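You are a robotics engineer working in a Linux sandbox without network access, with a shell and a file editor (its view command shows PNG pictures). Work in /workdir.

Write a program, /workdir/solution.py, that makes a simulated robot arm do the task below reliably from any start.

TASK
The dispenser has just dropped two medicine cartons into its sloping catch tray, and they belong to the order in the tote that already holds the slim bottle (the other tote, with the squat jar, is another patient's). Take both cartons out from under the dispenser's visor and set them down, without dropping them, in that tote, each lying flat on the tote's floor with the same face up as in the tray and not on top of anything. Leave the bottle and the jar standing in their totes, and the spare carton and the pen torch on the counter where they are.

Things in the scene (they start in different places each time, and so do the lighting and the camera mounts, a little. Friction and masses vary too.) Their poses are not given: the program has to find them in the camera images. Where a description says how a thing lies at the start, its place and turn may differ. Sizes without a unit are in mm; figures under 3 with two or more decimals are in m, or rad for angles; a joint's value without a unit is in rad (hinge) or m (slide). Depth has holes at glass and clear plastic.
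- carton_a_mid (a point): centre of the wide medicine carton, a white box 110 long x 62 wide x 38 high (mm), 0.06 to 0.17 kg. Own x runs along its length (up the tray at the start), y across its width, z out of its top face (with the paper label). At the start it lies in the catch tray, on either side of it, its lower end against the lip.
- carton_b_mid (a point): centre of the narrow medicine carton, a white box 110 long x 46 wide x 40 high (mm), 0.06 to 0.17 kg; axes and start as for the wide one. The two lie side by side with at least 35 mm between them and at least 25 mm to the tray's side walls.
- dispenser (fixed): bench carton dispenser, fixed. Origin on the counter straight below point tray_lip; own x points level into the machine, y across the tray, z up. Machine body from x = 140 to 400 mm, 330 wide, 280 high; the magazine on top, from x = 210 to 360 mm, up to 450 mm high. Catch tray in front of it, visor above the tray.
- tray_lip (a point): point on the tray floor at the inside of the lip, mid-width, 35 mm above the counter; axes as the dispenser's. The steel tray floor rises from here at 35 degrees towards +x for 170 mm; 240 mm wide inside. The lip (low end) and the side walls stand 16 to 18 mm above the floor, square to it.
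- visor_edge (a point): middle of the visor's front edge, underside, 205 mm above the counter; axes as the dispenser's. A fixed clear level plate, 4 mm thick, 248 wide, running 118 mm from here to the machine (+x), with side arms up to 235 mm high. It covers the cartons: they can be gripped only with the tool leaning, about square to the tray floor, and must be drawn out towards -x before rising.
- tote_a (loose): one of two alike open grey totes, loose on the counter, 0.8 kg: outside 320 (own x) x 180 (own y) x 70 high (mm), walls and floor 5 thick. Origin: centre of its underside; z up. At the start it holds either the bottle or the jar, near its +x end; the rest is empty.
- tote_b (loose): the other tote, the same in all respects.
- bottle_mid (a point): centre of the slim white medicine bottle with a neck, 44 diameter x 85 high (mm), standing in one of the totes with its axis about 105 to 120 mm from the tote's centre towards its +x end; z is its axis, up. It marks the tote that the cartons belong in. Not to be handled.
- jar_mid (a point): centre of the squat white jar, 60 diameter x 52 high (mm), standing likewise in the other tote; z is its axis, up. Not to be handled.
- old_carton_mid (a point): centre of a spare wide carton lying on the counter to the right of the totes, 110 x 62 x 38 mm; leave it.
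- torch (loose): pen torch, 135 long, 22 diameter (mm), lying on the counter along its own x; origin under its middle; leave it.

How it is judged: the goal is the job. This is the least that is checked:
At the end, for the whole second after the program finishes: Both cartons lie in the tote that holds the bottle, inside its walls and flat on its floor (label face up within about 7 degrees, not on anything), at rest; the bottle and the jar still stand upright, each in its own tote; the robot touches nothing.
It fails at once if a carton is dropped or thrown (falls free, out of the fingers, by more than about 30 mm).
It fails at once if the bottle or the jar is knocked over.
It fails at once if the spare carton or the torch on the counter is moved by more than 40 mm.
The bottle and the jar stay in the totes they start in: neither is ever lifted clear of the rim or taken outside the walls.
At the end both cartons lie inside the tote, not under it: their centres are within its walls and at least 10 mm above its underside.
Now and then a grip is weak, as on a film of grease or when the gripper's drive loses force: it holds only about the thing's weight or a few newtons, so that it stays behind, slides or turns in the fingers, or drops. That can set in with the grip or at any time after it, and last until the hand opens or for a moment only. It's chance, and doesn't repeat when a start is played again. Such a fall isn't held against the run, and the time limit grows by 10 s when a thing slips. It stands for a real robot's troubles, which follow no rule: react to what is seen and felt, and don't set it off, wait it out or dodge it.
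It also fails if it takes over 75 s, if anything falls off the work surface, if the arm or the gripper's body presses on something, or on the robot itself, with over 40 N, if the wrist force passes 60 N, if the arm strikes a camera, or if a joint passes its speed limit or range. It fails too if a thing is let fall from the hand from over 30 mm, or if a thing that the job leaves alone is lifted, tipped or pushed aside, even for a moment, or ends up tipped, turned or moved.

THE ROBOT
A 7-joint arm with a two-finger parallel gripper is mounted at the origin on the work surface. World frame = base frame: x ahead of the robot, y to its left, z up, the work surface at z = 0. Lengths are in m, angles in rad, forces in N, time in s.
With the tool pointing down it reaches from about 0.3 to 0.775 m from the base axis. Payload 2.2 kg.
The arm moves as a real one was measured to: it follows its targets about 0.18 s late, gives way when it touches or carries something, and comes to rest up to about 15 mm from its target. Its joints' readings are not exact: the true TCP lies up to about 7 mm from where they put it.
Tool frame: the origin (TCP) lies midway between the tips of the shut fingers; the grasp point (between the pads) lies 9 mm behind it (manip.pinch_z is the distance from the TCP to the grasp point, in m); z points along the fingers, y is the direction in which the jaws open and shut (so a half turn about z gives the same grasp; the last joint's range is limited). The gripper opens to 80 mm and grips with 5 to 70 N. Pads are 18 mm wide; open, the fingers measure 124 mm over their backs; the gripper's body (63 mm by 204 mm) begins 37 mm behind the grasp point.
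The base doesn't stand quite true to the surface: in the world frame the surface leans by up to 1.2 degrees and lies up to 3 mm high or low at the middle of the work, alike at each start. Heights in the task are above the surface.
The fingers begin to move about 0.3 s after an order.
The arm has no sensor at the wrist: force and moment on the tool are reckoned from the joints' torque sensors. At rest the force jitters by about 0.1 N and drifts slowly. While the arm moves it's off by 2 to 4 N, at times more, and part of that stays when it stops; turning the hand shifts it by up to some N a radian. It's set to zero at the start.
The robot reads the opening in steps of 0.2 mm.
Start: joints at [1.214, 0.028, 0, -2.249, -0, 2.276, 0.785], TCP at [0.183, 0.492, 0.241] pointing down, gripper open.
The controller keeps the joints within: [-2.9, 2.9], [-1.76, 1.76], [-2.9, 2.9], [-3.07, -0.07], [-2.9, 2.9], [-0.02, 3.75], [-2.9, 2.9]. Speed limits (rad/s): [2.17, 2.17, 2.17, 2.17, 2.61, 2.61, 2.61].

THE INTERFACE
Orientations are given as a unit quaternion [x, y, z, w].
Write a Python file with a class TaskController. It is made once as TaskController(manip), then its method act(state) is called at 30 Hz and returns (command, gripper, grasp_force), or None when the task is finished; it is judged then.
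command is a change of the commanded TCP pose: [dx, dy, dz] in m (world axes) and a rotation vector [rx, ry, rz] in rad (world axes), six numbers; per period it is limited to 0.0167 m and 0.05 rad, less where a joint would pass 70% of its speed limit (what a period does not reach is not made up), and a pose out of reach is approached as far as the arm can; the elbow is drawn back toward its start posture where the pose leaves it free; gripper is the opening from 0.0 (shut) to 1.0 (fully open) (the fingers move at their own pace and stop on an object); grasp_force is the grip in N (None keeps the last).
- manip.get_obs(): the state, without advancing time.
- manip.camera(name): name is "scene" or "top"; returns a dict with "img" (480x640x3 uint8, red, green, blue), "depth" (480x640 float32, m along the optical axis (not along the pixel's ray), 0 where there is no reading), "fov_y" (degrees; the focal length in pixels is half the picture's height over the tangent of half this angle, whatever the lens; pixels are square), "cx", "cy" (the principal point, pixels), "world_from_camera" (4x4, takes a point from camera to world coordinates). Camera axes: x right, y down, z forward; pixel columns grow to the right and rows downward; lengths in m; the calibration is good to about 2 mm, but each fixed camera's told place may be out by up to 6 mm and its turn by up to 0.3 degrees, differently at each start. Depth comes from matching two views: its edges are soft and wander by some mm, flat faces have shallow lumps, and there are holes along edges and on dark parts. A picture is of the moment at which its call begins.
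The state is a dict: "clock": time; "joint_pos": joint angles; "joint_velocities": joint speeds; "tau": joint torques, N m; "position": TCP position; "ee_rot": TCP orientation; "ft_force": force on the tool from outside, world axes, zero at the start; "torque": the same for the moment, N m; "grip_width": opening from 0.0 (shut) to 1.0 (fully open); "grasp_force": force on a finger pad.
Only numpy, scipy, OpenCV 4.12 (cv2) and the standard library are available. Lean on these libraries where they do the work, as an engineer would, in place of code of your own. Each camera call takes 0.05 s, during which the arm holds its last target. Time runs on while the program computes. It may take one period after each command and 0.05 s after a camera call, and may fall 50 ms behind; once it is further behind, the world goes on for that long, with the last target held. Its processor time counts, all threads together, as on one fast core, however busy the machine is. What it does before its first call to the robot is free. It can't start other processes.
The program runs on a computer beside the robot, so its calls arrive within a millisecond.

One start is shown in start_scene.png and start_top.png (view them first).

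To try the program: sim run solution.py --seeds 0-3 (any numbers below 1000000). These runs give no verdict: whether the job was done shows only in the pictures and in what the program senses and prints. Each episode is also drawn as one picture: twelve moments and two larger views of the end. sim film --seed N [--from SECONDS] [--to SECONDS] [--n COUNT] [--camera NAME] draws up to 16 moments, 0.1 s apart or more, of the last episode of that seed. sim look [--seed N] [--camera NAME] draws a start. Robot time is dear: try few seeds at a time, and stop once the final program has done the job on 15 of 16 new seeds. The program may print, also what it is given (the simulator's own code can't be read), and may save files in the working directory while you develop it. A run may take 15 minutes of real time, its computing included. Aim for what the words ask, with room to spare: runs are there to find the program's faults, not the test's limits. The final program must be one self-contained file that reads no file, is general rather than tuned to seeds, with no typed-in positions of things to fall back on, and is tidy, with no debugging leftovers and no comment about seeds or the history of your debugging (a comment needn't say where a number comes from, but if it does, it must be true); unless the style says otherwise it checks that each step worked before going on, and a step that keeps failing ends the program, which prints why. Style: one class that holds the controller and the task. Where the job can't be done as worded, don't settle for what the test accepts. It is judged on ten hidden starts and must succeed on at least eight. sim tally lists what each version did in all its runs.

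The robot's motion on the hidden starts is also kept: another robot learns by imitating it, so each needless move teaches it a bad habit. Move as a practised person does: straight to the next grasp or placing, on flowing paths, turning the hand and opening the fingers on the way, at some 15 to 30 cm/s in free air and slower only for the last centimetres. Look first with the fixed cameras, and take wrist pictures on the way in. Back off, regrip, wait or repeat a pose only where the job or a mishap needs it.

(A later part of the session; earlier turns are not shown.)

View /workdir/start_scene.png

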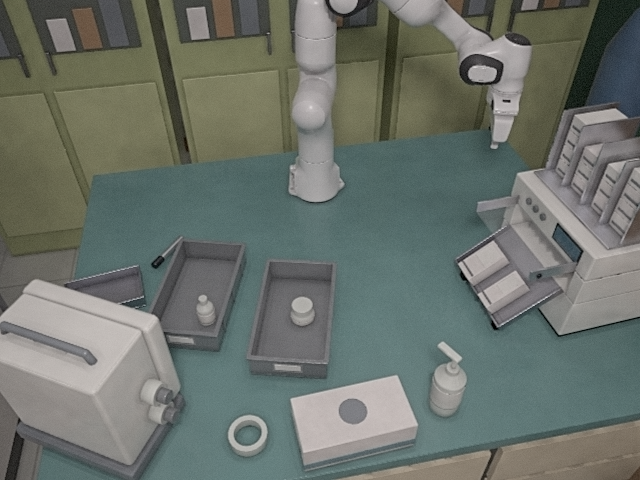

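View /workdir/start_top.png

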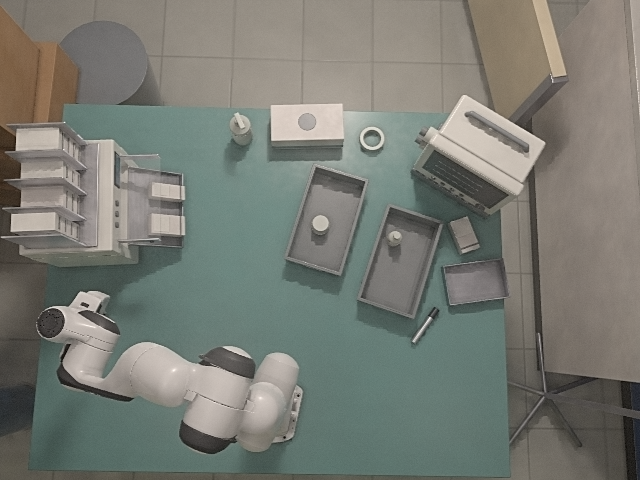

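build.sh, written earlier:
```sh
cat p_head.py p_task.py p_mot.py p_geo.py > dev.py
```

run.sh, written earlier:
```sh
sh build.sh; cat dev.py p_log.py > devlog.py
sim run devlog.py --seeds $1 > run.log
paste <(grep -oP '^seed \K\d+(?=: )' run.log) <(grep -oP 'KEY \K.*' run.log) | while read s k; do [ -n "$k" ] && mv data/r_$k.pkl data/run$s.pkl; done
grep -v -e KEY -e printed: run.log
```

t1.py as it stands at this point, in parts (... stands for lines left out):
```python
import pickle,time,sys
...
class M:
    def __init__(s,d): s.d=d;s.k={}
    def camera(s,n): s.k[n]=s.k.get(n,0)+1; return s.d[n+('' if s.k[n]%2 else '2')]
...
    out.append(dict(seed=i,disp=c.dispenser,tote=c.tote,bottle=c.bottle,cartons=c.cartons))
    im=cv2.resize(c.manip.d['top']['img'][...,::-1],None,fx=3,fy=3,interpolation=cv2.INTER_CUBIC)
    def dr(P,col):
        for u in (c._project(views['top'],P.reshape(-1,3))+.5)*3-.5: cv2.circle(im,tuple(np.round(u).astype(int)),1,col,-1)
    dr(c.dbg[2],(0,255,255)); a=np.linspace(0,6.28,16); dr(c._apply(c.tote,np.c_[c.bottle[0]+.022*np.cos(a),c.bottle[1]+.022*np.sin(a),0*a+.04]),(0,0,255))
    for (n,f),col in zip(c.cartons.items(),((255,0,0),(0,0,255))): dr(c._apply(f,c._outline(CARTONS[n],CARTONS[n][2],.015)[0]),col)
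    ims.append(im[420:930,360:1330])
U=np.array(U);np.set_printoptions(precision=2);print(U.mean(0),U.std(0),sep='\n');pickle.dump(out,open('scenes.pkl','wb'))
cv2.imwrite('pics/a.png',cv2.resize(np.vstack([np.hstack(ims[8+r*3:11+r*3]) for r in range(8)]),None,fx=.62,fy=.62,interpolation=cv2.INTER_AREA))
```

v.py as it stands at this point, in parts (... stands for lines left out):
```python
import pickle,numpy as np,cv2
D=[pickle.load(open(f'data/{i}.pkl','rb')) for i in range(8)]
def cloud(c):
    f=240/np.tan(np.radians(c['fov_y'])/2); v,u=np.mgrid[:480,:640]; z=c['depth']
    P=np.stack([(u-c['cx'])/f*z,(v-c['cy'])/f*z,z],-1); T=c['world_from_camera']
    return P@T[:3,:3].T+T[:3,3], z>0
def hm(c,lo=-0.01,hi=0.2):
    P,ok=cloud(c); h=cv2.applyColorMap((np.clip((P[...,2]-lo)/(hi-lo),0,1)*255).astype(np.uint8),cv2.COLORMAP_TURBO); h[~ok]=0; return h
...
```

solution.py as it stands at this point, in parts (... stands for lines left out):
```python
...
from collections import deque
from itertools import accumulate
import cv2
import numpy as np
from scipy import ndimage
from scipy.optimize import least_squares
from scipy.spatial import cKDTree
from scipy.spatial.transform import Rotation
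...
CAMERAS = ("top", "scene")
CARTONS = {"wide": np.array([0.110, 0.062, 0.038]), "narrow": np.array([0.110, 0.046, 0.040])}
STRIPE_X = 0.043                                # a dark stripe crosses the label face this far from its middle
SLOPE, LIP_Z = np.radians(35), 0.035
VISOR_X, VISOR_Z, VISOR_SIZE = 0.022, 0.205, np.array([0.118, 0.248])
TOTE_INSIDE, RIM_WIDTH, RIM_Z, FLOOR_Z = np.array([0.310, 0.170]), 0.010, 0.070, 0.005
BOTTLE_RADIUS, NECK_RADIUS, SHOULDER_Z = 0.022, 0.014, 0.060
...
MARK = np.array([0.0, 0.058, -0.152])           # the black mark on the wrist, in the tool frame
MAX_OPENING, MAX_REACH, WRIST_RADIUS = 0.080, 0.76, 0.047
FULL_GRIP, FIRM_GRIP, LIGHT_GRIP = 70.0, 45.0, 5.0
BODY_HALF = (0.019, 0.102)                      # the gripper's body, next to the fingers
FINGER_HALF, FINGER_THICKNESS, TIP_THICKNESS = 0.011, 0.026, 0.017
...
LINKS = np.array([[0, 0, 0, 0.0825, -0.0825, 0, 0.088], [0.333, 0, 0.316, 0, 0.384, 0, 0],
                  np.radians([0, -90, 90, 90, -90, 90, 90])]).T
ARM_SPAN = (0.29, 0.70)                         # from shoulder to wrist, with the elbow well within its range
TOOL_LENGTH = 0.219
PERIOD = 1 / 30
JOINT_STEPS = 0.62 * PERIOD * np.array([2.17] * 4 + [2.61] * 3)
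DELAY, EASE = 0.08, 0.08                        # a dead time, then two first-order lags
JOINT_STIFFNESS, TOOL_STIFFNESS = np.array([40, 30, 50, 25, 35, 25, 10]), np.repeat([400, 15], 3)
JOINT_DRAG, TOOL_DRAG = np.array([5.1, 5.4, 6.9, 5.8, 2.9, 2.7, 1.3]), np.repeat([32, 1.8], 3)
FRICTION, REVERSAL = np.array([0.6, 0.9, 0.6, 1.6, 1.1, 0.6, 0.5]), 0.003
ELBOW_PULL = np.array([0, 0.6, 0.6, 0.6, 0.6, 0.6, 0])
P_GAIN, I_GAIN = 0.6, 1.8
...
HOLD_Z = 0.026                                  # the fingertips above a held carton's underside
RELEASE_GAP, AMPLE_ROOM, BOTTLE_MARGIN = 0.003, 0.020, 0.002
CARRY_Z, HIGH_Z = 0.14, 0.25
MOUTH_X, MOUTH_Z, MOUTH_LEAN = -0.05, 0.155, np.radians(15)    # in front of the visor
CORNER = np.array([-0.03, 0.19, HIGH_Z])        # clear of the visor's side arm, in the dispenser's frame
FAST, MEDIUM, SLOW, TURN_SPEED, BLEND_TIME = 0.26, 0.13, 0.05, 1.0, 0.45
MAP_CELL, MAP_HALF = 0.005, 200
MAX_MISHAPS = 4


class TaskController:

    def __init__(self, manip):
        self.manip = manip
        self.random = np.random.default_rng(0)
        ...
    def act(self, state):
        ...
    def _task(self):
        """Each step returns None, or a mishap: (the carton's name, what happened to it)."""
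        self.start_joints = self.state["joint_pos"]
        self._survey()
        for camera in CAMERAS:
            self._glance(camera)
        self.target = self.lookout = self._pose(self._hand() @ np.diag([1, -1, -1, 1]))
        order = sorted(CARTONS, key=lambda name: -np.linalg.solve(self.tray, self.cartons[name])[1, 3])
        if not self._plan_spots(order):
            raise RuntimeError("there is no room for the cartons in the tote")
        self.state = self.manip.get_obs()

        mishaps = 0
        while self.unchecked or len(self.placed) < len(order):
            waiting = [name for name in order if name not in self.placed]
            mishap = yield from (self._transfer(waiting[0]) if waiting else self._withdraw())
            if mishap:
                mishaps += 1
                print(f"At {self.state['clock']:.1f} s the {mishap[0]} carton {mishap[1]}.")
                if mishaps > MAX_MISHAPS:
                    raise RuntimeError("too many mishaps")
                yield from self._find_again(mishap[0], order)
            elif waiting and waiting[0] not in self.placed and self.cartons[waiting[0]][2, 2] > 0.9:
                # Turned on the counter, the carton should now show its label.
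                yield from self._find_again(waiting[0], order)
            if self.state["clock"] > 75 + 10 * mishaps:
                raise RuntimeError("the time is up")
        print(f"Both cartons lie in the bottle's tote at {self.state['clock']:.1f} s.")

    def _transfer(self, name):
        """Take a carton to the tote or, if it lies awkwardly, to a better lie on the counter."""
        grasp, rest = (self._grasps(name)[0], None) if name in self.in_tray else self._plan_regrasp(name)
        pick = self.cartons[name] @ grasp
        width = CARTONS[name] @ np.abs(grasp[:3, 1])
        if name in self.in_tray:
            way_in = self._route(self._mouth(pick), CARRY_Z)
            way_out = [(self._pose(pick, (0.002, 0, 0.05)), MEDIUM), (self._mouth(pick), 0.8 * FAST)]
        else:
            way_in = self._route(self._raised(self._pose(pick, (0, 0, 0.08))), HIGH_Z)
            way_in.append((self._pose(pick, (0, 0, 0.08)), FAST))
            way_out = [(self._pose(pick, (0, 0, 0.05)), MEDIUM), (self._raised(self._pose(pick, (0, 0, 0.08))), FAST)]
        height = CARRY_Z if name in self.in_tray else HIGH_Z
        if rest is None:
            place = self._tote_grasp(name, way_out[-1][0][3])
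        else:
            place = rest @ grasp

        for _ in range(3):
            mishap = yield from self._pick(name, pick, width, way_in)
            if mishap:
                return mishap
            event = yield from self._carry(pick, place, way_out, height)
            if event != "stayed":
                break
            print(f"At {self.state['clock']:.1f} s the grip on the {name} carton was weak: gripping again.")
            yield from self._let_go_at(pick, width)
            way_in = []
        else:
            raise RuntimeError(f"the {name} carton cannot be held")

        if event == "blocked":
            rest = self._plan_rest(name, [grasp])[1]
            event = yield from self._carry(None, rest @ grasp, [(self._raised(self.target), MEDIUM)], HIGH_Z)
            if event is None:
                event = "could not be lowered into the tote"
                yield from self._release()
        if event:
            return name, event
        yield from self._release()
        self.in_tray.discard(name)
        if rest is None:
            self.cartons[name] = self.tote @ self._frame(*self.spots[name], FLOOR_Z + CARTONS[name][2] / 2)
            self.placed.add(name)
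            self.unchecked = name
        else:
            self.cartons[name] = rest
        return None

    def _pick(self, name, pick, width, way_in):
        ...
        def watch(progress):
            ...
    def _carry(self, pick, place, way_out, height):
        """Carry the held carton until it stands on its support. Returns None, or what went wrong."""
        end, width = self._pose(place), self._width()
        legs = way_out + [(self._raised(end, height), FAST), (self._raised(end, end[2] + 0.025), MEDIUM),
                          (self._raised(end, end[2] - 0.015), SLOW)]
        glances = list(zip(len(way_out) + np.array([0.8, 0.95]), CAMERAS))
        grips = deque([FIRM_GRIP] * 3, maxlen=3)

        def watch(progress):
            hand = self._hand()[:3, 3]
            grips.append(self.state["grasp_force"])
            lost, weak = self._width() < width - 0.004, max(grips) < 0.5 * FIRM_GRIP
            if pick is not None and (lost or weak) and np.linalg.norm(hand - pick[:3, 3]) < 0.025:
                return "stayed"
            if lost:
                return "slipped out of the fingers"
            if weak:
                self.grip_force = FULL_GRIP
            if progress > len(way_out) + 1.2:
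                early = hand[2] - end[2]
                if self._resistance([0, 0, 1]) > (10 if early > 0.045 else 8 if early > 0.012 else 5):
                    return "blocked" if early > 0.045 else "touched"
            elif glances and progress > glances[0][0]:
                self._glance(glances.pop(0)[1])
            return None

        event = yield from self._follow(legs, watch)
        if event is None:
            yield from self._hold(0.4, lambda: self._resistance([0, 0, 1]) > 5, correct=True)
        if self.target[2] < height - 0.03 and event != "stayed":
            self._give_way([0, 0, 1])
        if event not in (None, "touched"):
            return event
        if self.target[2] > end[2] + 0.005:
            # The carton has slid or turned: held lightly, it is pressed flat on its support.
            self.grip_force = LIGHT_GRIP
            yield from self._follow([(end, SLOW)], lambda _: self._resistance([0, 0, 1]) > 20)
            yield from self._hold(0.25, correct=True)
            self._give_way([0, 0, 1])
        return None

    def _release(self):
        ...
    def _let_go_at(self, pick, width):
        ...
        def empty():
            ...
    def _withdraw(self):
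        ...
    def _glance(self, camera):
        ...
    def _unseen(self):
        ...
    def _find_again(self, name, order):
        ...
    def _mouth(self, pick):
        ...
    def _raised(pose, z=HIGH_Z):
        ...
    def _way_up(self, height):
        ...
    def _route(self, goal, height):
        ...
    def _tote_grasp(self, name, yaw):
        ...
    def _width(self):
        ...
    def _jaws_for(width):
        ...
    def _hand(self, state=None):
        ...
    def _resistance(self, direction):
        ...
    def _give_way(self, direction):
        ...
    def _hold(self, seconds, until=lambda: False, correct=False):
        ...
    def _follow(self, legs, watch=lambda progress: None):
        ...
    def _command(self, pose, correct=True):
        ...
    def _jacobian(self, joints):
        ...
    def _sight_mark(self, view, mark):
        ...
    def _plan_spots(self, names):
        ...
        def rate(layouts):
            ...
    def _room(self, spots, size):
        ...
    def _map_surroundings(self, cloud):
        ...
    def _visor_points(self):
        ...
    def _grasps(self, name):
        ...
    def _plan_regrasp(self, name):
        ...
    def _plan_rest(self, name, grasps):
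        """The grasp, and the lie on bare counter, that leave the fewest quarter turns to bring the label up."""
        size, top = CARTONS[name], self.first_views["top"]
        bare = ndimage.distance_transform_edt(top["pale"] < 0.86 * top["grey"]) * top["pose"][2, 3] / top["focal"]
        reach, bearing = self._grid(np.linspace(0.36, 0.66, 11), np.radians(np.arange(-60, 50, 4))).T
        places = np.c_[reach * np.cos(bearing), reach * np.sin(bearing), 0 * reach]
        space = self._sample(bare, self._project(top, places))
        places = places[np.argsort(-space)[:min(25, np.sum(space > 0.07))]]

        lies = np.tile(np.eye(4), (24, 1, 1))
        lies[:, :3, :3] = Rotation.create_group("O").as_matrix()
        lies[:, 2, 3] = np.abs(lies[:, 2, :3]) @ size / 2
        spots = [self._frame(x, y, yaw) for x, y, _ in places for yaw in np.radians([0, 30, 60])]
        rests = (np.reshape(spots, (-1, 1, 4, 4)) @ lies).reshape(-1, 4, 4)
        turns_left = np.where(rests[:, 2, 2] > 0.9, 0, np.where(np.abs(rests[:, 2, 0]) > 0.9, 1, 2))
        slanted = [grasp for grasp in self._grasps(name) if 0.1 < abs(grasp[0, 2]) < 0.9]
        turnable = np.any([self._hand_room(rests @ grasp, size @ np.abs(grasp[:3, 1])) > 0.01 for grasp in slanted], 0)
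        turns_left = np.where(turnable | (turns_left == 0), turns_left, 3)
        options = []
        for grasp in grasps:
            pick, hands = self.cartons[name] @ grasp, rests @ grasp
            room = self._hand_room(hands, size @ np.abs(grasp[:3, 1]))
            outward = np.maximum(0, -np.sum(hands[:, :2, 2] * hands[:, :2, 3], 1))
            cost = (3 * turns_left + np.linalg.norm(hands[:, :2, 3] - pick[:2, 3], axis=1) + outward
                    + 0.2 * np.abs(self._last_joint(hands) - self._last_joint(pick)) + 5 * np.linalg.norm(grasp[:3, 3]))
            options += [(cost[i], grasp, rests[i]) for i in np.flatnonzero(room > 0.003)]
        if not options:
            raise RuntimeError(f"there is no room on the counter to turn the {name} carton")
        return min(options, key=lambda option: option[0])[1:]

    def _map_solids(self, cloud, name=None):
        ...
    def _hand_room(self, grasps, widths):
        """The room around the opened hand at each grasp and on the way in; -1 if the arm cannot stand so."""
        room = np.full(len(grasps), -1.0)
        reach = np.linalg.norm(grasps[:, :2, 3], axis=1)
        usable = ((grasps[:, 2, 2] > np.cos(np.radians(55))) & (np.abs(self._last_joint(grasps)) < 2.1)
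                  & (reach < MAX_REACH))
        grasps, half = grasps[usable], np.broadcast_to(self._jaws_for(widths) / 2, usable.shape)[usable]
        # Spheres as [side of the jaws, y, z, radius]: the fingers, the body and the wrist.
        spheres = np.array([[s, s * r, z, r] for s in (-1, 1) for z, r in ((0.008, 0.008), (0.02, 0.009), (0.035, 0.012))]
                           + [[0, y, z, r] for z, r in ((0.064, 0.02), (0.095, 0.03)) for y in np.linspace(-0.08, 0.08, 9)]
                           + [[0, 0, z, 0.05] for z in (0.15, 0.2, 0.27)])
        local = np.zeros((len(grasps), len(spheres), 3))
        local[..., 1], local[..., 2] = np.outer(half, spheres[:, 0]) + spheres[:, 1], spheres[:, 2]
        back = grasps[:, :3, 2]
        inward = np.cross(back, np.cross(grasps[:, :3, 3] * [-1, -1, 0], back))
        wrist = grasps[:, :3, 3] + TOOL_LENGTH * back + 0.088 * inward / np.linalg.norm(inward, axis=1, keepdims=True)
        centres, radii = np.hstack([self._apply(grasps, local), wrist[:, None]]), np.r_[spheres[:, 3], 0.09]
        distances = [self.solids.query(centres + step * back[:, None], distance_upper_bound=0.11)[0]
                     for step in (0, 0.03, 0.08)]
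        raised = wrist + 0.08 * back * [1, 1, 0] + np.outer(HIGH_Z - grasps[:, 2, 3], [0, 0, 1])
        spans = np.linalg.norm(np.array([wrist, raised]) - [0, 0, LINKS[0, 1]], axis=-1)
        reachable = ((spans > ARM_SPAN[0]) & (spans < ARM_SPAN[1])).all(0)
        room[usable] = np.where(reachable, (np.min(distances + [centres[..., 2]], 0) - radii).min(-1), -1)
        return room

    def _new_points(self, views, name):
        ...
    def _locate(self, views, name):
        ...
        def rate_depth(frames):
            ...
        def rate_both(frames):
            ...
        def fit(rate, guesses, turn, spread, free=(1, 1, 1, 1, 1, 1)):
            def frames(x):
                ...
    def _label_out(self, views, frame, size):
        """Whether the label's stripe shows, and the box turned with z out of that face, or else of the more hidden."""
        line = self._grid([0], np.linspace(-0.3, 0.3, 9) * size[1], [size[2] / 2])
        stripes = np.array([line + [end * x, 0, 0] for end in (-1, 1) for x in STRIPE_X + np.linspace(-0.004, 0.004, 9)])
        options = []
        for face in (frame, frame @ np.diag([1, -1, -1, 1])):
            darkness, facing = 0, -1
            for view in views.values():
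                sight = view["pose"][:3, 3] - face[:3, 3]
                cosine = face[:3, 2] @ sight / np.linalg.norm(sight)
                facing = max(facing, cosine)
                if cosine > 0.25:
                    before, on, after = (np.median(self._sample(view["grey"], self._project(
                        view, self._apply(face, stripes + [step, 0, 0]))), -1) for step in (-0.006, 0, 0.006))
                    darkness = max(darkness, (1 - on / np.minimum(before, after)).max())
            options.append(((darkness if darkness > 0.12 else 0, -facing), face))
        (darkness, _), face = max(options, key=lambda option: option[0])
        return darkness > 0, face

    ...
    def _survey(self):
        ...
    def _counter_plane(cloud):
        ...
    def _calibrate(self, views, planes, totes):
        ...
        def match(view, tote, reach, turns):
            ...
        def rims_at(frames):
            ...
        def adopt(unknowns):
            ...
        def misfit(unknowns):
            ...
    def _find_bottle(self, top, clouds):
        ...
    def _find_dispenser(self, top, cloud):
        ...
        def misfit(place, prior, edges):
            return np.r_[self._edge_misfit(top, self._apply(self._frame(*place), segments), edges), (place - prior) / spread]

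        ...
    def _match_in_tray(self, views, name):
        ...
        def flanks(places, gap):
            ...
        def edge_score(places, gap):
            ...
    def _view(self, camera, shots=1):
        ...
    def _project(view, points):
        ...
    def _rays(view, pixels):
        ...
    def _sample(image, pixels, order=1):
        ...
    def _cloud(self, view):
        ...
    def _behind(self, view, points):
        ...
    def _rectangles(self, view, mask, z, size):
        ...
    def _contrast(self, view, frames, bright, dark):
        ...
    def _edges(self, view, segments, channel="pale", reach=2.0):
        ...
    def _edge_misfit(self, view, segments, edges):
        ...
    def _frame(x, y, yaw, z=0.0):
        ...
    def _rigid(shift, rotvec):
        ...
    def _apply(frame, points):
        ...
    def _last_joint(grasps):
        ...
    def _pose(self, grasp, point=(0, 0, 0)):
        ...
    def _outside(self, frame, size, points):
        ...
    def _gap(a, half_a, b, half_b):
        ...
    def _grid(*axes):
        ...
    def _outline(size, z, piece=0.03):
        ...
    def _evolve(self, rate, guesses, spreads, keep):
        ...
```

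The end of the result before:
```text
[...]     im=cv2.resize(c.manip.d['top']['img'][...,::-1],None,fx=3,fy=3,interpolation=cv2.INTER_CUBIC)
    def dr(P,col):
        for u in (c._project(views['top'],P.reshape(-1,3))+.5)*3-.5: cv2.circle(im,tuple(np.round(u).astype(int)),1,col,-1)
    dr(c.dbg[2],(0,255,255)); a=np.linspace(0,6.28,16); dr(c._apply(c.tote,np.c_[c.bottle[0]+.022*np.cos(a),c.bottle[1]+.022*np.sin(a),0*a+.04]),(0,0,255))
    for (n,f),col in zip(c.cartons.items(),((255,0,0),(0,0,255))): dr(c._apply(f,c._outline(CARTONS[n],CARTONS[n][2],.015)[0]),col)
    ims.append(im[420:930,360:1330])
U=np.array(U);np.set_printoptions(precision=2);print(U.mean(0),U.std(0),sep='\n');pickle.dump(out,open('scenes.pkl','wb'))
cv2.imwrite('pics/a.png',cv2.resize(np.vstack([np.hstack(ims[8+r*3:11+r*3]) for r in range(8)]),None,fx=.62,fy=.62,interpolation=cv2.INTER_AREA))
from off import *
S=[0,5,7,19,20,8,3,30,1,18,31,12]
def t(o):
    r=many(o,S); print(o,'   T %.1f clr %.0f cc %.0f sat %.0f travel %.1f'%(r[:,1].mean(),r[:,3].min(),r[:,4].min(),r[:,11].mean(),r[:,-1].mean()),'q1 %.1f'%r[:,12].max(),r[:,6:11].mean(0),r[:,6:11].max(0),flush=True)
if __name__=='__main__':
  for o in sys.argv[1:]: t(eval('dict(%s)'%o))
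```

```bash
cd /workdir && python - <<'E'
s=open('src.py').read()
def rep(a,b):
    global s
    assert s.count(a)==1,a
    s=s.replace(a,b)
rep("""        turnable = np.any([self._hand_room(rests @ grasp, size @ np.abs(grasp[:3, 1])) > 0.01 for grasp in slanted], 0)
""","""        # The last turn takes a grasp that leans towards the label.
        turnable = np.any([(self._hand_room(rests @ grasp, size @ np.abs(grasp[:3, 1])) > 0.01)
                           & ((turns_left == 2) | (grasp[2, 2] > 0.1)) for grasp in slanted], 0)
""")
rep("""        mishaps = 0
""","""        mishaps = turns = 0
""")
rep("""            elif waiting and waiting[0] not in self.placed and self.cartons[waiting[0]][2, 2] > 0.9:
                # Turned on the counter, the carton should now show its label.
                yield from self._find_again(waiting[0], order)
""","""            elif waiting and waiting[0] not in self.placed:
                turns += 1
                if turns > MAX_TURNS:
                    raise RuntimeError(f"the {waiting[0]} carton cannot be turned label up")
                if self.cartons[waiting[0]][2, 2] > 0.9:
                    yield from self._find_again(waiting[0], order)
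""")
rep("MAX_MISHAPS = 4\n","MAX_MISHAPS, MAX_TURNS = 4, 5\n")
open('src.py','w').write(s)
E
sh run.sh 45 p_drop.py | grep -v drawn
cat > t6.py <<'E'
import pickle,time,sys
exec(open('dev.py').read())
np.set_printoptions(precision=2,suppress=True,linewidth=200)
class M:
    def __init__(s,d): s.d=d;s.k={}
    def camera(s,n): s.k[n]=s.k.get(n,0)+1; return s.d[n+('' if s.k[n]%2 else '2')]
old={o['seed']:o for o in pickle.load(open('scenes.pkl','rb'))}
for i in range(32):
    c=TaskController(M(pickle.load(open(f'data/{i}.pkl','rb')))); c.spots={}
    try: c._survey()
    except RuntimeError as e: print(i,e); continue
    ca=[np.linalg.solve(c.tray,f) for f in c.cartons.values()]
    print(i,'lo/hi',np.array(c.dbg2[:2])*1e3,'%.2f'%c.dbg2[3],np.array(c.dbg3),*[np.r_[f[:2,3]*1e3,np.degrees(f[1,0])].round(1) for f in ca],end=' ')
    c._plan_spots(sorted(CARTONS, key=lambda name: -np.linalg.solve(c.tray, c.cartons[name])[1, 3]))
E
OMP_NUM_THREADS=1 python t6.py
```

```text
seed 45: ran (71.16 s, 4.09 s of it while the program computed)
  peaks (forces smoothed over 0.04 s; joint_speed as a share of its limit): {'wrist_N': 12.69, 'joint_speed': 0.61}
    plan 19.7 [105. -42.]
    will drop 0 2.15
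    down slipped out of the fingers 115.5
    At 6.8 s the narrow carton slipped out of the fingers.
    found 0.22 [ -9. 470.  20.] [ 0.  0. -1.]
    plan 19.7 [105. -42.]
    regrasp rooms [-0.014  0.022  0.022  0.022] [-1. -1.]
    down stayed 13.3
    At 16.6 s the grip on the narrow carton was weak: gripping again.
    down touched 1.0
    regrasp rooms [0.011 0.022 0.022 0.022] [-1. -1.]
    sight 26.18 [ 0.45615555 -8.35866032]
    sight 30.83 None
    down touched 0.1
    regrasp rooms [0.024 0.064 0.079 0.092] [-1. -1.]
    sight 36.73 [ 7.09322541 -3.29677306]
    sight 37.06 [-0.87243052 -8.52773658]
    sight 41.38 None
    down touched 0.2
    found 0.22 [-105.  477.   20.] [-0.  0.  1.]
    plan 19.7 [105. -42.]
    regrasp rooms [0.022 0.022 0.022 0.026] [-1.     0.026]
    down touched -1.4
    check narrow top 0.93 0.0
    down touched -2.4
    check wide top 0.0 0.0
    check wide scene 0.84 0.04
    Both cartons lie in the bottle's tote at 69.7 s.
1 run
0 lo/hi [55.92 77.99] 0.83 [0.53 0.91 0.8  0.66] [ 54.8 -54.6  -0.4] [55.3 62.3 -0.2] plan 17.9 [ 88. -33.]
1 lo/hi [59.53 81.69] 0.73 [0.88 0.64 0.59 0.97] [55.5 57.8 -0.1] [ 55.6 -53.8  -0.1] plan 13.6 [-64.  43.]
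2 lo/hi [63.57 81.38] 0.63 [0.91 0.65 0.63 0.9 ] [53.8 62.5 -0.7] [ 53.4 -56.6  -0.6] plan 15.7 [ 83. -31.]
3 lo/hi [56.99 79.37] 0.62 [0.88 0.64 0.66 0.82] [55.1 58.5 -0.3] [ 55.2 -50.6   0.1] plan 13.3 [-78.  23.]
4 lo/hi [58.59 78.25] 0.93 [0.65 0.82 0.92 0.53] [ 55.7 -49.4  -0.5] [55.3 57.8  0. ] plan 18.9 [-113.  -14.]
5 lo/hi [58.45 79.64] 0.84 [0.79 0.55 0.56 0.98] [54.1 54.8  0.9] [ 53.5 -62.3  -0.6] plan 8.0 [-28. -13.]
6 lo/hi [58.94 79.06] 0.87 [0.9  0.54 0.59 0.83] [54.9 60.2 -0.1] [ 55.  -52.4  -0.4] plan 5.2 [-43.  -9.]
7 lo/hi [59.01 80.75] 0.81 [0.54 0.79 0.77 0.56] [ 55.1 -52.2  -0.8] [55.5 61.9  0.1] plan 14.1 [75. 25.]
8 lo/hi [60.2  81.66] 0.78 [0.67 0.81 0.88 0.57] [ 54.5 -61.4   0.3] [54.9 54.9  0.2] plan 10.4 [-66.  -7.]
9 lo/hi [59.79 77.62] 0.94 [0.6  0.85 0.91 0.59] [ 53.6 -60.   -0.4] [53.3 63.7  0.6] plan 19.3 [114.  47.]
10 lo/hi [60.54 80.44] 0.75 [0.55 0.91 0.88 0.61] [ 54.8 -56.2  -0.3] [54.  52.5  0.2] plan 16.5 [98. -1.]
11 lo/hi [59.34 80.45] 0.91 [0.7  0.95 0.95 0.67] [ 55.2 -49.5   0.5] [55.4 62.9  0. ] plan 5.7 [32. -4.]
12 lo/hi [57.97 75.49] 0.75 [0.69 0.89 0.91 0.59] [ 54.1 -49.   -0.1] [54.1 55.4  0. ] plan 3.6 [39.  6.]
13 lo/hi [57.12 78.51] 0.69 [0.92 0.61 0.68 0.86] [55.6 63.5  0.1] [ 54.8 -49.8  -0.8] plan 14.1 [85. 11.]
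14 lo/hi [56.31 78.69] 0.84 [0.88 0.61 0.63 0.88] [53.8 57.7  0.5] [ 53.8 -56.2  -0.2] plan 9.3 [-51. -42.]
15 lo/hi [57.24 79.12] 0.51 [0.7  0.86 0.92 0.66] [ 54.4 -52.6  -0.2] [54.2 56.5  0. ] plan 18.4 [-93.  30.]
16 lo/hi [56.92 79.11] 0.74 [0.66 0.94 0.89 0.67] [ 55.2 -62.9   0. ] [55.3 51.1  1.1] plan 12.7 [-17.  18.]
17 lo/hi [60.01 79.07] 0.85 [0.58 0.91 0.88 0.62] [ 55.3 -51.3  -0.1] [55.9 57.9 -0. ] plan 9.3 [-53.  23.]
18 lo/hi [61.98 76.05] 0.83 [0.85 0.67 0.54 0.92] [55.  57.  -0.1] [ 55.4 -56.7  -0.1] plan 10.7 [72.  9.]
19 lo/hi [57.58 79.7 ] 0.70 [0.64 0.93 0.84 0.68] [ 54.4 -58.4  -0.7] [54.6 59.8 -0.2] plan 11.8 [72. 12.]
20 lo/hi [55.5  78.81] 0.81 [0.83 0.6  0.59 0.85] [54.4 50.3  0.1] [ 54.  -53.9  -0.2] plan 11.6 [-79.  -5.]
21 lo/hi [59.63 72.81] 0.62 [0.93 0.64 0.66 0.92] [55.8 66.4  0.1] [ 55.5 -46.9   0.2] plan 18.6 [-87.  41.]
22 lo/hi [59.21 79.52] 0.66 [0.81 0.62 0.58 0.86] [55.4 65.4 -0.2] [ 55.2 -60.1  -0.3] plan 9.2 [65.  1.]
23 lo/hi [58.84 75.9 ] 0.79 [0.91 0.67 0.67 0.84] [55.4 65.9  0.1] [ 55.2 -48.8   0.3] plan 17.1 [-7. 30.]
24 lo/hi [57.08 78.79] 0.56 [0.63 0.91 0.93 0.65] [ 54.3 -51.5   0.1] [55.1 59.3 -0.3] plan 5.2 [46.  1.]
25 lo/hi [58.25 79.81] 0.57 [0.82 0.74 0.64 0.92] [54.5 54.8  0.1] [ 54.1 -59.3  -0.2] plan 13.0 [ -1. -12.]
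26 lo/hi [64.56 82.98] 0.95 [0.61 0.95 0.94 0.63] [ 54.6 -55.1  -0.1] [54.5 57.6  0.5] plan 19.4 [97. 46.]
27 lo/hi [60.09 80.15] 0.68 [0.51 0.67 0.74 0.47] [ 53.9 -57.7   0.7] [55.4 61.8 -0.6] plan 17.1 [ 95. -20.]
28 lo/hi [59.71 78.93] 0.93 [0.88 0.67 0.61 0.88] [55.  53.9  0.1] [ 54.2 -56.4  -0.3] plan 17.6 [ -6. -33.]
29 lo/hi [56.95 79.69] 0.76 [0.6  0.83 0.89 0.56] [ 54.5 -61.8  -0.2] [54.6 50.6  0.1] plan 11.6 [-74.   7.]
30 lo/hi [59.02 79.15] 0.73 [0.73 0.85 0.94 0.59] [ 54.8 -56.1  -0.1] [54.8 63.3 -0.1] plan 9.8 [60. 19.]
31 lo/hi [63.5  79.59] 0.83 [0.69 0.79 0.87 0.56] [ 55.  -47.7   0.9] [55.1 52.3  0.2] plan 18.6 [-90. -35.]
```

```bash
cd /workdir && python - <<'E'
s=open('src.py').read()
def rep(a,b):
    global s
    assert s.count(a)==1,a
    s=s.replace(a,b)
rep("""            if event is None:
                event = "could not be lowered into the tote"
""","""            if event == "blocked":
                raise RuntimeError(f"the {name} carton cannot be set down anywhere")
            if event is None:
                event = "met something on the way down and was laid on the counter"
""")
open('src.py','w').write(s)
E
sh build.sh; python -m pyflakes solution.py; grep -n -i -e dbg -e seed -e "phase" -e "print(" solution.py; awk 'length>120{print FILENAME": "FNR": "length}' solution.py; wc -l solution.py
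python - <<'E'
import re
s=open('/workdir/solution.py').read()
for n in set(re.findall(r'\b[A-Z][A-Z_]{2,}\b',s))|set(re.findall(r'def (\w+)',s))|set(re.findall(r'self\.(\w+)',s)):
    if len(re.findall(r'\b'+n+r'\b',s))<2: print('once',n)
E
sed -n 95,290p solution.py
```

```text
101:            print(f"Stopped at {state['clock']:.1f} s: {trouble}.")
125:                print(f"At {self.state['clock']:.1f} s the {mishap[0]} carton {mishap[1]}.")
137:        print(f"Both cartons lie in the bottle's tote at {self.state['clock']:.1f} s.")
164:            print(f"At {self.state['clock']:.1f} s the grip on the {name} carton was weak: gripping again.")
solution.py: 639: 122
solution.py: 640: 123
solution.py: 734: 121
solution.py: 884: 125
1072 solution.py
once CHAIN_APPROX_SIMPLE
once CC_STAT_AREA
once TCP
once __init__
once MORPH_CLOSE
once act
once RETR_LIST
        self.forces.append(state["ft_force"])
        try:
            command = next(self.program)
        except StopIteration:
            return None
        except RuntimeError as trouble:
            print(f"Stopped at {state['clock']:.1f} s: {trouble}.")
            return None
        return command, self.opening / MAX_OPENING, self.grip_force

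    # ------------------------------------------------------------------ the task

    def _task(self):
        """Each step returns None, or a mishap: (the carton's name, what happened to it)."""
        self.start_joints = self.state["joint_pos"]
        self._survey()
        for camera in CAMERAS:
            self._glance(camera)
        self.target = self.lookout = self._pose(self._hand() @ np.diag([1, -1, -1, 1]))
        order = sorted(CARTONS, key=lambda name: -np.linalg.solve(self.tray, self.cartons[name])[1, 3])
        if not self._plan_spots(order):
            raise RuntimeError("there is no room for the cartons in the tote")
        self.state = self.manip.get_obs()

        mishaps = turns = 0
        while self.unchecked or len(self.placed) < len(order):
            waiting = [name for name in order if name not in self.placed]
            mishap = yield from (self._transfer(waiting[0]) if waiting else self._withdraw())
            if mishap:
                mishaps += 1
                print(f"At {self.state['clock']:.1f} s the {mishap[0]} carton {mishap[1]}.")
                if mishaps > MAX_MISHAPS:
                    raise RuntimeError("too many mishaps")
                yield from self._find_again(mishap[0], order)
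            elif waiting and waiting[0] not in self.placed:
                turns += 1
                if turns > MAX_TURNS:
                    raise RuntimeError(f"the {waiting[0]} carton cannot be turned label up")
                if self.cartons[waiting[0]][2, 2] > 0.9:
                    yield from self._find_again(waiting[0], order)
            if self.state["clock"] > 75 + 10 * mishaps:
                raise RuntimeError("the time is up")
        print(f"Both cartons lie in the bottle's tote at {self.state['clock']:.1f} s.")

    def _transfer(self, name):
        """Take a carton to the tote or, if it lies awkwardly, to a better lie on the counter."""
        grasp, rest = (self._grasps(name)[0], None) if name in self.in_tray else self._plan_regrasp(name)
        pick = self.cartons[name] @ grasp
        width = CARTONS[name] @ np.abs(grasp[:3, 1])
        if name in self.in_tray:
            way_in = self._route(self._mouth(pick), CARRY_Z)
            way_out = [(self._pose(pick, (0.002, 0, 0.05)), MEDIUM), (self._mouth(pick), 0.8 * FAST)]
        else:
            way_in = self._route(self._raised(self._pose(pick, (0, 0, 0.08))), HIGH_Z)
            way_in.append((self._pose(pick, (0, 0, 0.08)), FAST))
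            way_out = [(self._pose(pick, (0, 0, 0.05)), MEDIUM), (self._raised(self._pose(pick, (0, 0, 0.08))), FAST)]
        height = CARRY_Z if name in self.in_tray else HIGH_Z
        if rest is None:
            place = self._tote_grasp(name, way_out[-1][0][3])
        else:
            place = rest @ grasp

        for _ in range(3):
            mishap = yield from self._pick(name, pick, width, way_in)
            if mishap:
                return mishap
            event = yield from self._carry(pick, place, way_out, height)
            if event != "stayed":
                break
            print(f"At {self.state['clock']:.1f} s the grip on the {name} carton was weak: gripping again.")
            yield from self._let_go_at(pick, width)
            way_in = []
        else:
            raise RuntimeError(f"the {name} carton cannot be held")

        if event == "blocked":
            rest = self._plan_rest(name, [grasp])[1]
            event = yield from self._carry(None, rest @ grasp, [(self._raised(self.target), MEDIUM)], HIGH_Z)
            if event == "blocked":
                raise RuntimeError(f"the {name} carton cannot be set down anywhere")
            if event is None:
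                event = "met something on the way down and was laid on the counter"
                yield from self._release()
        if event:
            return name, event
        yield from self._release()
        self.in_tray.discard(name)
        if rest is None:
            self.cartons[name] = self.tote @ self._frame(*self.spots[name], FLOOR_Z + CARTONS[name][2] / 2)
            self.placed.add(name)
            self.unchecked = name
        else:
            self.cartons[name] = rest
        return None

    def _pick(self, name, pick, width, way_in):
        """Go to the grasp and close. On the way the hand is sighted, and the carton last set down is checked."""
        legs = way_in + [(self._pose(pick, (0, 0, 0.05)), MEDIUM), (self._pose(pick, (0, 0, 0.02)), 0.7 * MEDIUM)]
        legs = (legs if way_in else []) + [(self._pose(pick), SLOW)]
        glances = list(zip(len(legs) - np.array([3.5, 3.1, 2.7, 2.3]), 2 * CAMERAS)) if way_in else []
        self.grip_force = FIRM_GRIP

        def watch(progress):
            hand = self._hand()[:3, 3]
            to_go = np.linalg.norm(hand - pick[:3, 3]) if progress > len(legs) - 3 else np.inf
            if to_go < 0.005:
                self.opening = 0.0
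            elif hand[2] > 0.12 and self.opening:
                self.opening = self._jaws_for(width)
            if to_go < 0.045 and self._resistance(pick[:3, 2]) > 10:
                self._give_way(pick[:3, 2])
                return name, "was struck by a finger"
            if glances and progress > glances[0][0]:
                self._glance(glances.pop(0)[1])
            return None if glances else self._unseen()

        mishap = yield from self._follow(legs, watch)
        if mishap:
            return mishap
        self.opening = 0.0
        yield from self._hold(1.0, lambda: self.state["grasp_force"] > 0.7 * FIRM_GRIP, correct=True)
        return (name, "was missed") if abs(self._width() - width) > 0.008 else None

    def _carry(self, pick, place, way_out, height):
        """Carry the held carton until it stands on its support. Returns None, or what went wrong."""
        end, width = self._pose(place), self._width()
        legs = way_out + [(self._raised(end, height), FAST), (self._raised(end, end[2] + 0.025), MEDIUM),
                          (self._raised(end, end[2] - 0.015), SLOW)]
        glances = list(zip(len(way_out) + np.array([0.8, 0.95]), CAMERAS))
        grips = deque([FIRM_GRIP] * 3, maxlen=3)

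        def watch(progress):
            hand = self._hand()[:3, 3]
            grips.append(self.state["grasp_force"])
            lost, weak = self._width() < width - 0.004, max(grips) < 0.5 * FIRM_GRIP
            if pick is not None and (lost or weak) and np.linalg.norm(hand - pick[:3, 3]) < 0.025:
                return "stayed"
            if lost:
                return "slipped out of the fingers"
            if weak:
                self.grip_force = FULL_GRIP
            if progress > len(way_out) + 1.2:
                early = hand[2] - end[2]
                if self._resistance([0, 0, 1]) > (10 if early > 0.045 else 8 if early > 0.012 else 5):
                    return "blocked" if early > 0.045 else "touched"
            elif glances and progress > glances[0][0]:
                self._glance(glances.pop(0)[1])
            return None

        event = yield from self._follow(legs, watch)
        if event is None:
            yield from self._hold(0.4, lambda: self._resistance([0, 0, 1]) > 5, correct=True)
        if self.target[2] < height - 0.03 and event != "stayed":
            self._give_way([0, 0, 1])
        if event not in (None, "touched"):
            return event
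        if self.target[2] > end[2] + 0.005:
            # The carton has slid or turned: held lightly, it is pressed flat on its support.
            self.grip_force = LIGHT_GRIP
            yield from self._follow([(end, SLOW)], lambda _: self._resistance([0, 0, 1]) > 20)
            yield from self._hold(0.25, correct=True)
            self._give_way([0, 0, 1])
        return None

    def _release(self):
        width = self._width()
        self.opening = min(MAX_OPENING, width + 2 * RELEASE_GAP)
        yield from self._hold(1.5, lambda: self._width() > width + 0.001, correct=True)
        if self._width() <= width + 0.001:
            raise RuntimeError("the fingers do not open")

    def _let_go_at(self, pick, width):
        """After a weak grip, put the carton back and open the fingers; if they have slid off it, open them above it."""
        def empty():
            return self._width() < width - 0.004

        if np.linalg.norm(self.target[:3] - pick[:3, 3]) < 0.02:
            self.opening = self._jaws_for(width)
        yield from self._follow([(self._pose(pick, (0, 0, 0.002)), 0.7 * MEDIUM)],
                                lambda _: empty() or self._resistance(pick[:3, 2]) > 15)
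        yield from self._hold(0.2, empty)
        self.opening = self._jaws_for(width)
        if empty():
            yield from self._follow([(self._pose(pick, (0, 0, 0.025)), 0.7 * MEDIUM)])
        yield from self._hold(2.0, lambda: self._width() > self.opening - 0.002)

    def _withdraw(self):
        yield from self._follow(self._way_up(0.2))
        yield from self._hold(0.2)
        for camera in CAMERAS:
            self._glance(camera)
        return self._unseen()

    def _glance(self, camera):
        """Take a picture if it can show the wrist's mark, or the carton last set down."""
        hand = self._hand(self.manip.get_obs())
```

```bash
cd /workdir && python - <<'E'
s=open('src.py').read()
def rep(a,b):
    global s
    assert s.count(a)==1,a
    s=s.replace(a,b)
rep("""        spheres = np.array([[s, s * r, z, r] for s in (-1, 1) for z, r in ((0.008, 0.008), (0.02, 0.009), (0.035, 0.012))]
                           + [[0, y, z, r] for z, r in ((0.064, 0.02), (0.095, 0.03)) for y in np.linspace(-0.08, 0.08, 9)]
""","""        finger, body = ((0.008, 0.008), (0.02, 0.009), (0.035, 0.012)), ((0.064, 0.02), (0.095, 0.03))
        spheres = np.array([[side, side * r, z, r] for side in (-1, 1) for z, r in finger]
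                           + [[0, y, z, r] for z, r in body for y in np.linspace(-0.08, 0.08, 9)]
""")
rep("""        stripes = np.array([line + [end * x, 0, 0] for end in (-1, 1) for x in STRIPE_X + np.linspace(-0.004, 0.004, 9)])
""","""        shifts = STRIPE_X + np.linspace(-0.004, 0.004, 9)
        stripes = np.array([line + [end * x, 0, 0] for end in (-1, 1) for x in shifts])
""")
rep("""            return np.r_[self._edge_misfit(top, self._apply(self._frame(*place), segments), edges), (place - prior) / spread]
""","""            outline = self._apply(self._frame(*place), segments)
            return np.r_[self._edge_misfit(top, outline, edges), (place - prior) / spread]
""")
open('src.py','w').write(s)
E
sh build.sh; awk 'length>120' solution.py; md5sum solution.py; sim run solution.py --seeds 100-103
```

```text
f0b81cad709cf535cd1cc56384cc02fc  solution.py
seed 100: ran (19.22 s, 0.3 s of it while the program computed)
  peaks (forces smoothed over 0.04 s; joint_speed as a share of its limit): {'wrist_N': 10.23, 'joint_speed': 0.46}
  printed:
    Both cartons lie in the bottle's tote at 17.8 s.
seed 101: ran (20.41 s, 0.31 s of it while the program computed)
  peaks (forces smoothed over 0.04 s; joint_speed as a share of its limit): {'wrist_N': 13.02, 'joint_speed': 0.57}
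  printed:
    Both cartons lie in the bottle's tote at 19.0 s.
seed 102: ran (24.85 s, 0.3 s of it while the program computed)
  peaks (forces smoothed over 0.04 s; joint_speed as a share of its limit): {'wrist_N': 10.74, 'joint_speed': 0.49}
  printed:
    At 14.4 s the grip on the narrow carton was weak: gripping again.
    At 16.0 s the grip on the narrow carton was weak: gripping again.
    Both cartons lie in the bottle's tote at 23.4 s.
seed 103: ran (20.41 s, 0.31 s of it while the program computed)
  peaks (forces smoothed over 0.04 s; joint_speed as a share of its limit): {'wrist_N': 10.56, 'joint_speed': 0.54}
  printed:
    Both cartons lie in the bottle's tote at 19.0 s.
seed 100 drawn, picture: /workdir/pics/film_83_100.png
seed 101 drawn, picture: /workdir/pics/film_83_101.png
seed 102 drawn, picture: /workdir/pics/film_83_102.png
seed 103 drawn, picture: /workdir/pics/film_83_103.png
4 run
```

View /workdir/pics/film_83_102.png

```bash
cd /workdir && sim film --seed 102 --from 13.4 --to 18 --n 16; python -c "
import cv2;print(cv2.imread('pics/film_83_102.png').shape)"
```

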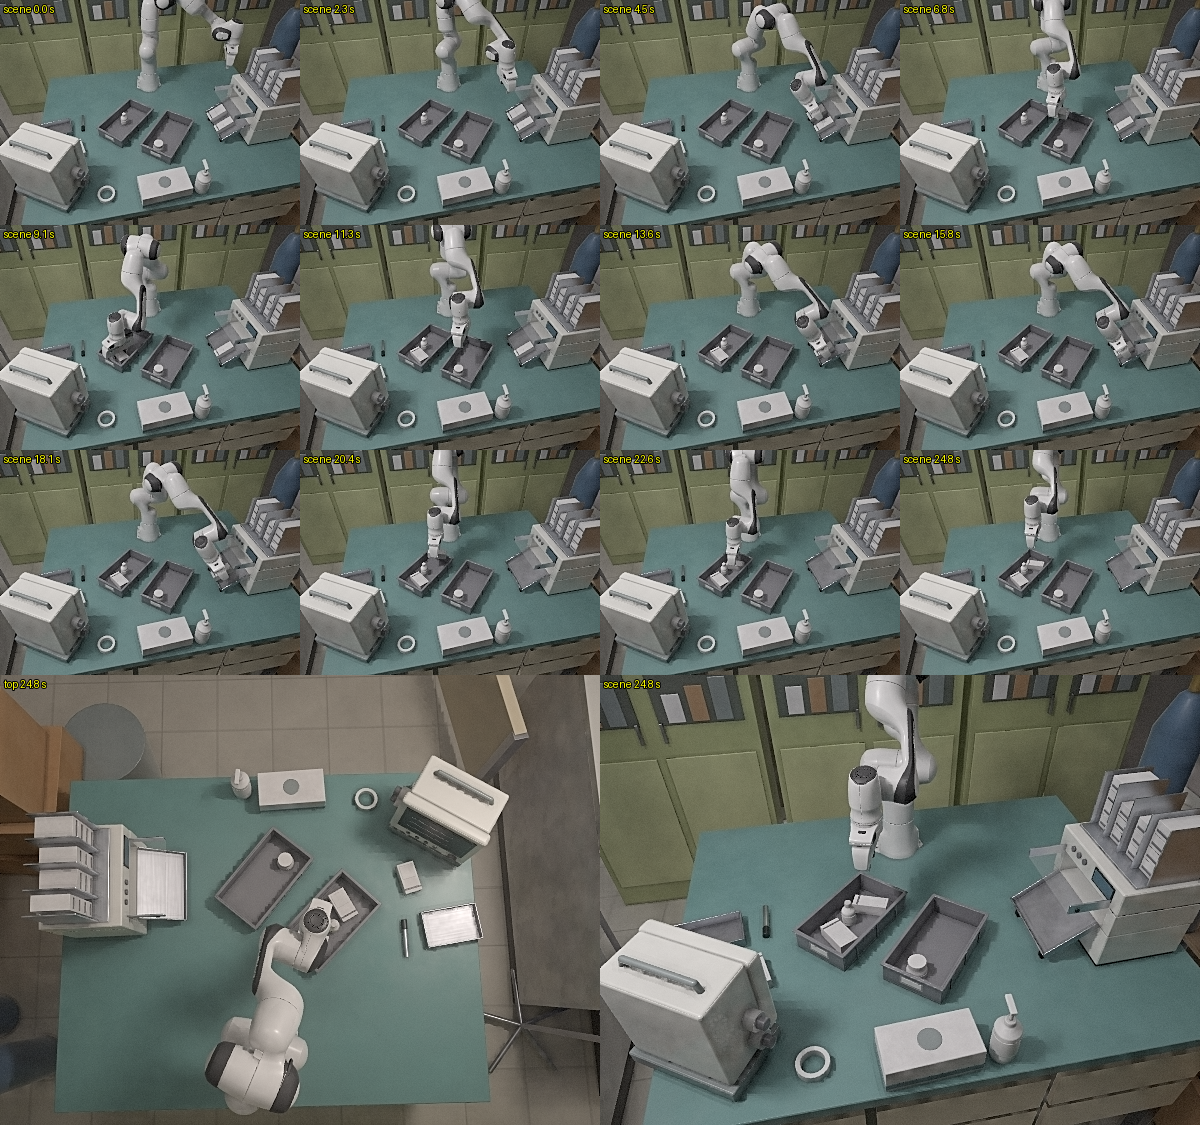

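```text
picture: /workdir/pics/part_6_102.png
(1125, 1200, 3)
```

```bash
cd /workdir && cat > mont.py <<'E'
import cv2,glob,sys,numpy as np
ims=[]
for n in sys.argv[1:]:
    f=max(glob.glob(f'pics/film_*_{n}.png'),key=lambda p:int(p.split('_')[1])); im=cv2.imread(f)
    a=cv2.resize(im[820:1050,720:1080],None,fx=2,fy=2,interpolation=cv2.INTER_CUBIC); cv2.putText(a,n,(5,30),0,1,(0,255,255),2); ims.append(a)
cv2.imwrite('pics/m.png',np.vstack([np.hstack(ims[i:i+2]) for i in range(0,len(ims),2)]))
E
sim run solution.py --seeds 104-107 | grep -v drawn; python mont.py 100 101 103 104 105 106 107 102
```

View /workdir/pics/m.png

```text
seed 104: ran (23.22 s, 0.22 s of it while the program computed)
  peaks (forces smoothed over 0.04 s; joint_speed as a share of its limit): {'wrist_N': 7.76, 'joint_speed': 0.63}
  printed:
    At 13.6 s the grip on the wide carton was weak: gripping again.
    At 15.2 s the grip on the wide carton was weak: gripping again.
    Both cartons lie in the bottle's tote at 21.8 s.
seed 105: ran (20.21 s, 0.31 s of it while the program computed)
  peaks (forces smoothed over 0.04 s; joint_speed as a share of its limit): {'wrist_N': 9.61, 'joint_speed': 0.61}
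  printed:
    Both cartons lie in the bottle's tote at 18.8 s.
seed 106: ran (19.14 s, 0.33 s of it while the program computed)
  peaks (forces smoothed over 0.04 s; joint_speed as a share of its limit): {'wrist_N': 9.5, 'joint_speed': 0.46}
  printed:
    Both cartons lie in the bottle's tote at 17.7 s.
seed 107: ran (21.49 s, 0.26 s of it while the program computed)
  peaks (forces smoothed over 0.04 s; joint_speed as a share of its limit): {'wrist_N': 8.71, 'joint_speed': 0.68}
  printed:
    Both cartons lie in the bottle's tote at 20.1 s.
4 run
```

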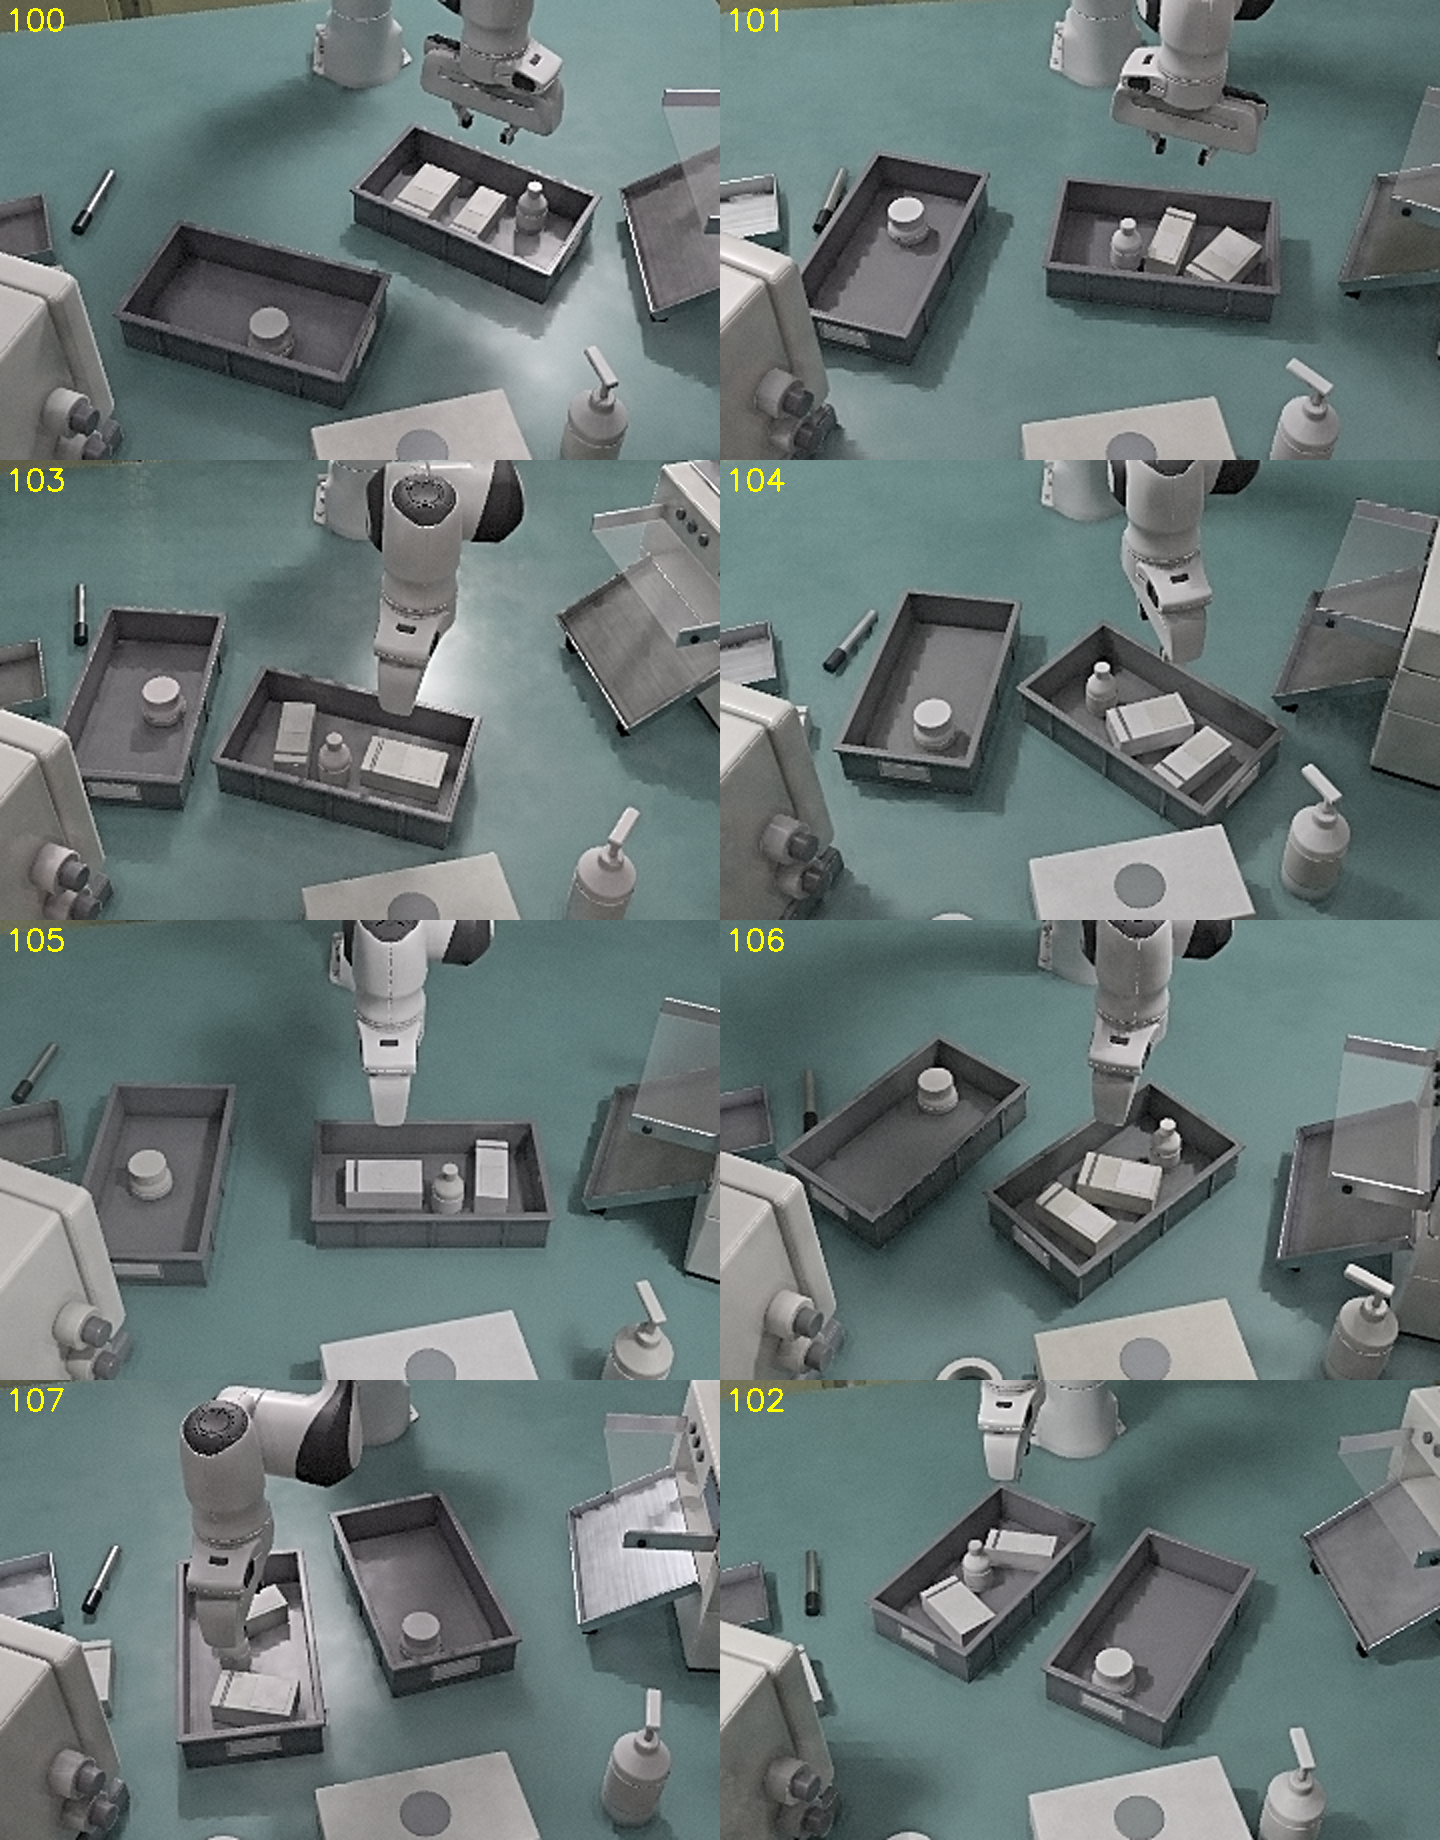

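```bash
cd /workdir && sim film --seed 107 --from 0 --to 21.4 --n 9; sh run.sh 102,104 | grep -v drawn
```

```text
picture: /workdir/pics/part_7_107.png
seed 102: ran (23.42 s, 0.27 s of it while the program computed)
  peaks (forces smoothed over 0.04 s; joint_speed as a share of its limit): {'wrist_N': 13.13, 'joint_speed': 0.49}
    plan 14.3 [ 4. 20.]
    down stayed 68.2
    At 4.8 s the grip on the wide carton was weak: gripping again.
    down touched -1.7
    check wide top 0.76 0.0
    down touched -1.7
    check narrow top 0.0 0.0
    check narrow scene 0.82 0.02
    Both cartons lie in the bottle's tote at 21.9 s.
seed 104: ran (20.27 s, 0.28 s of it while the program computed)
  peaks (forces smoothed over 0.04 s; joint_speed as a share of its limit): {'wrist_N': 9.25, 'joint_speed': 0.63}
    plan 13.6 [-87.  -0.]
    down touched -0.1
    check narrow top 0.64 0.0
    down touched -0.3
    check wide top 0.0 0.0
    check wide scene 0.98 0.0
    Both cartons lie in the bottle's tote at 18.8 s.
2 run
```

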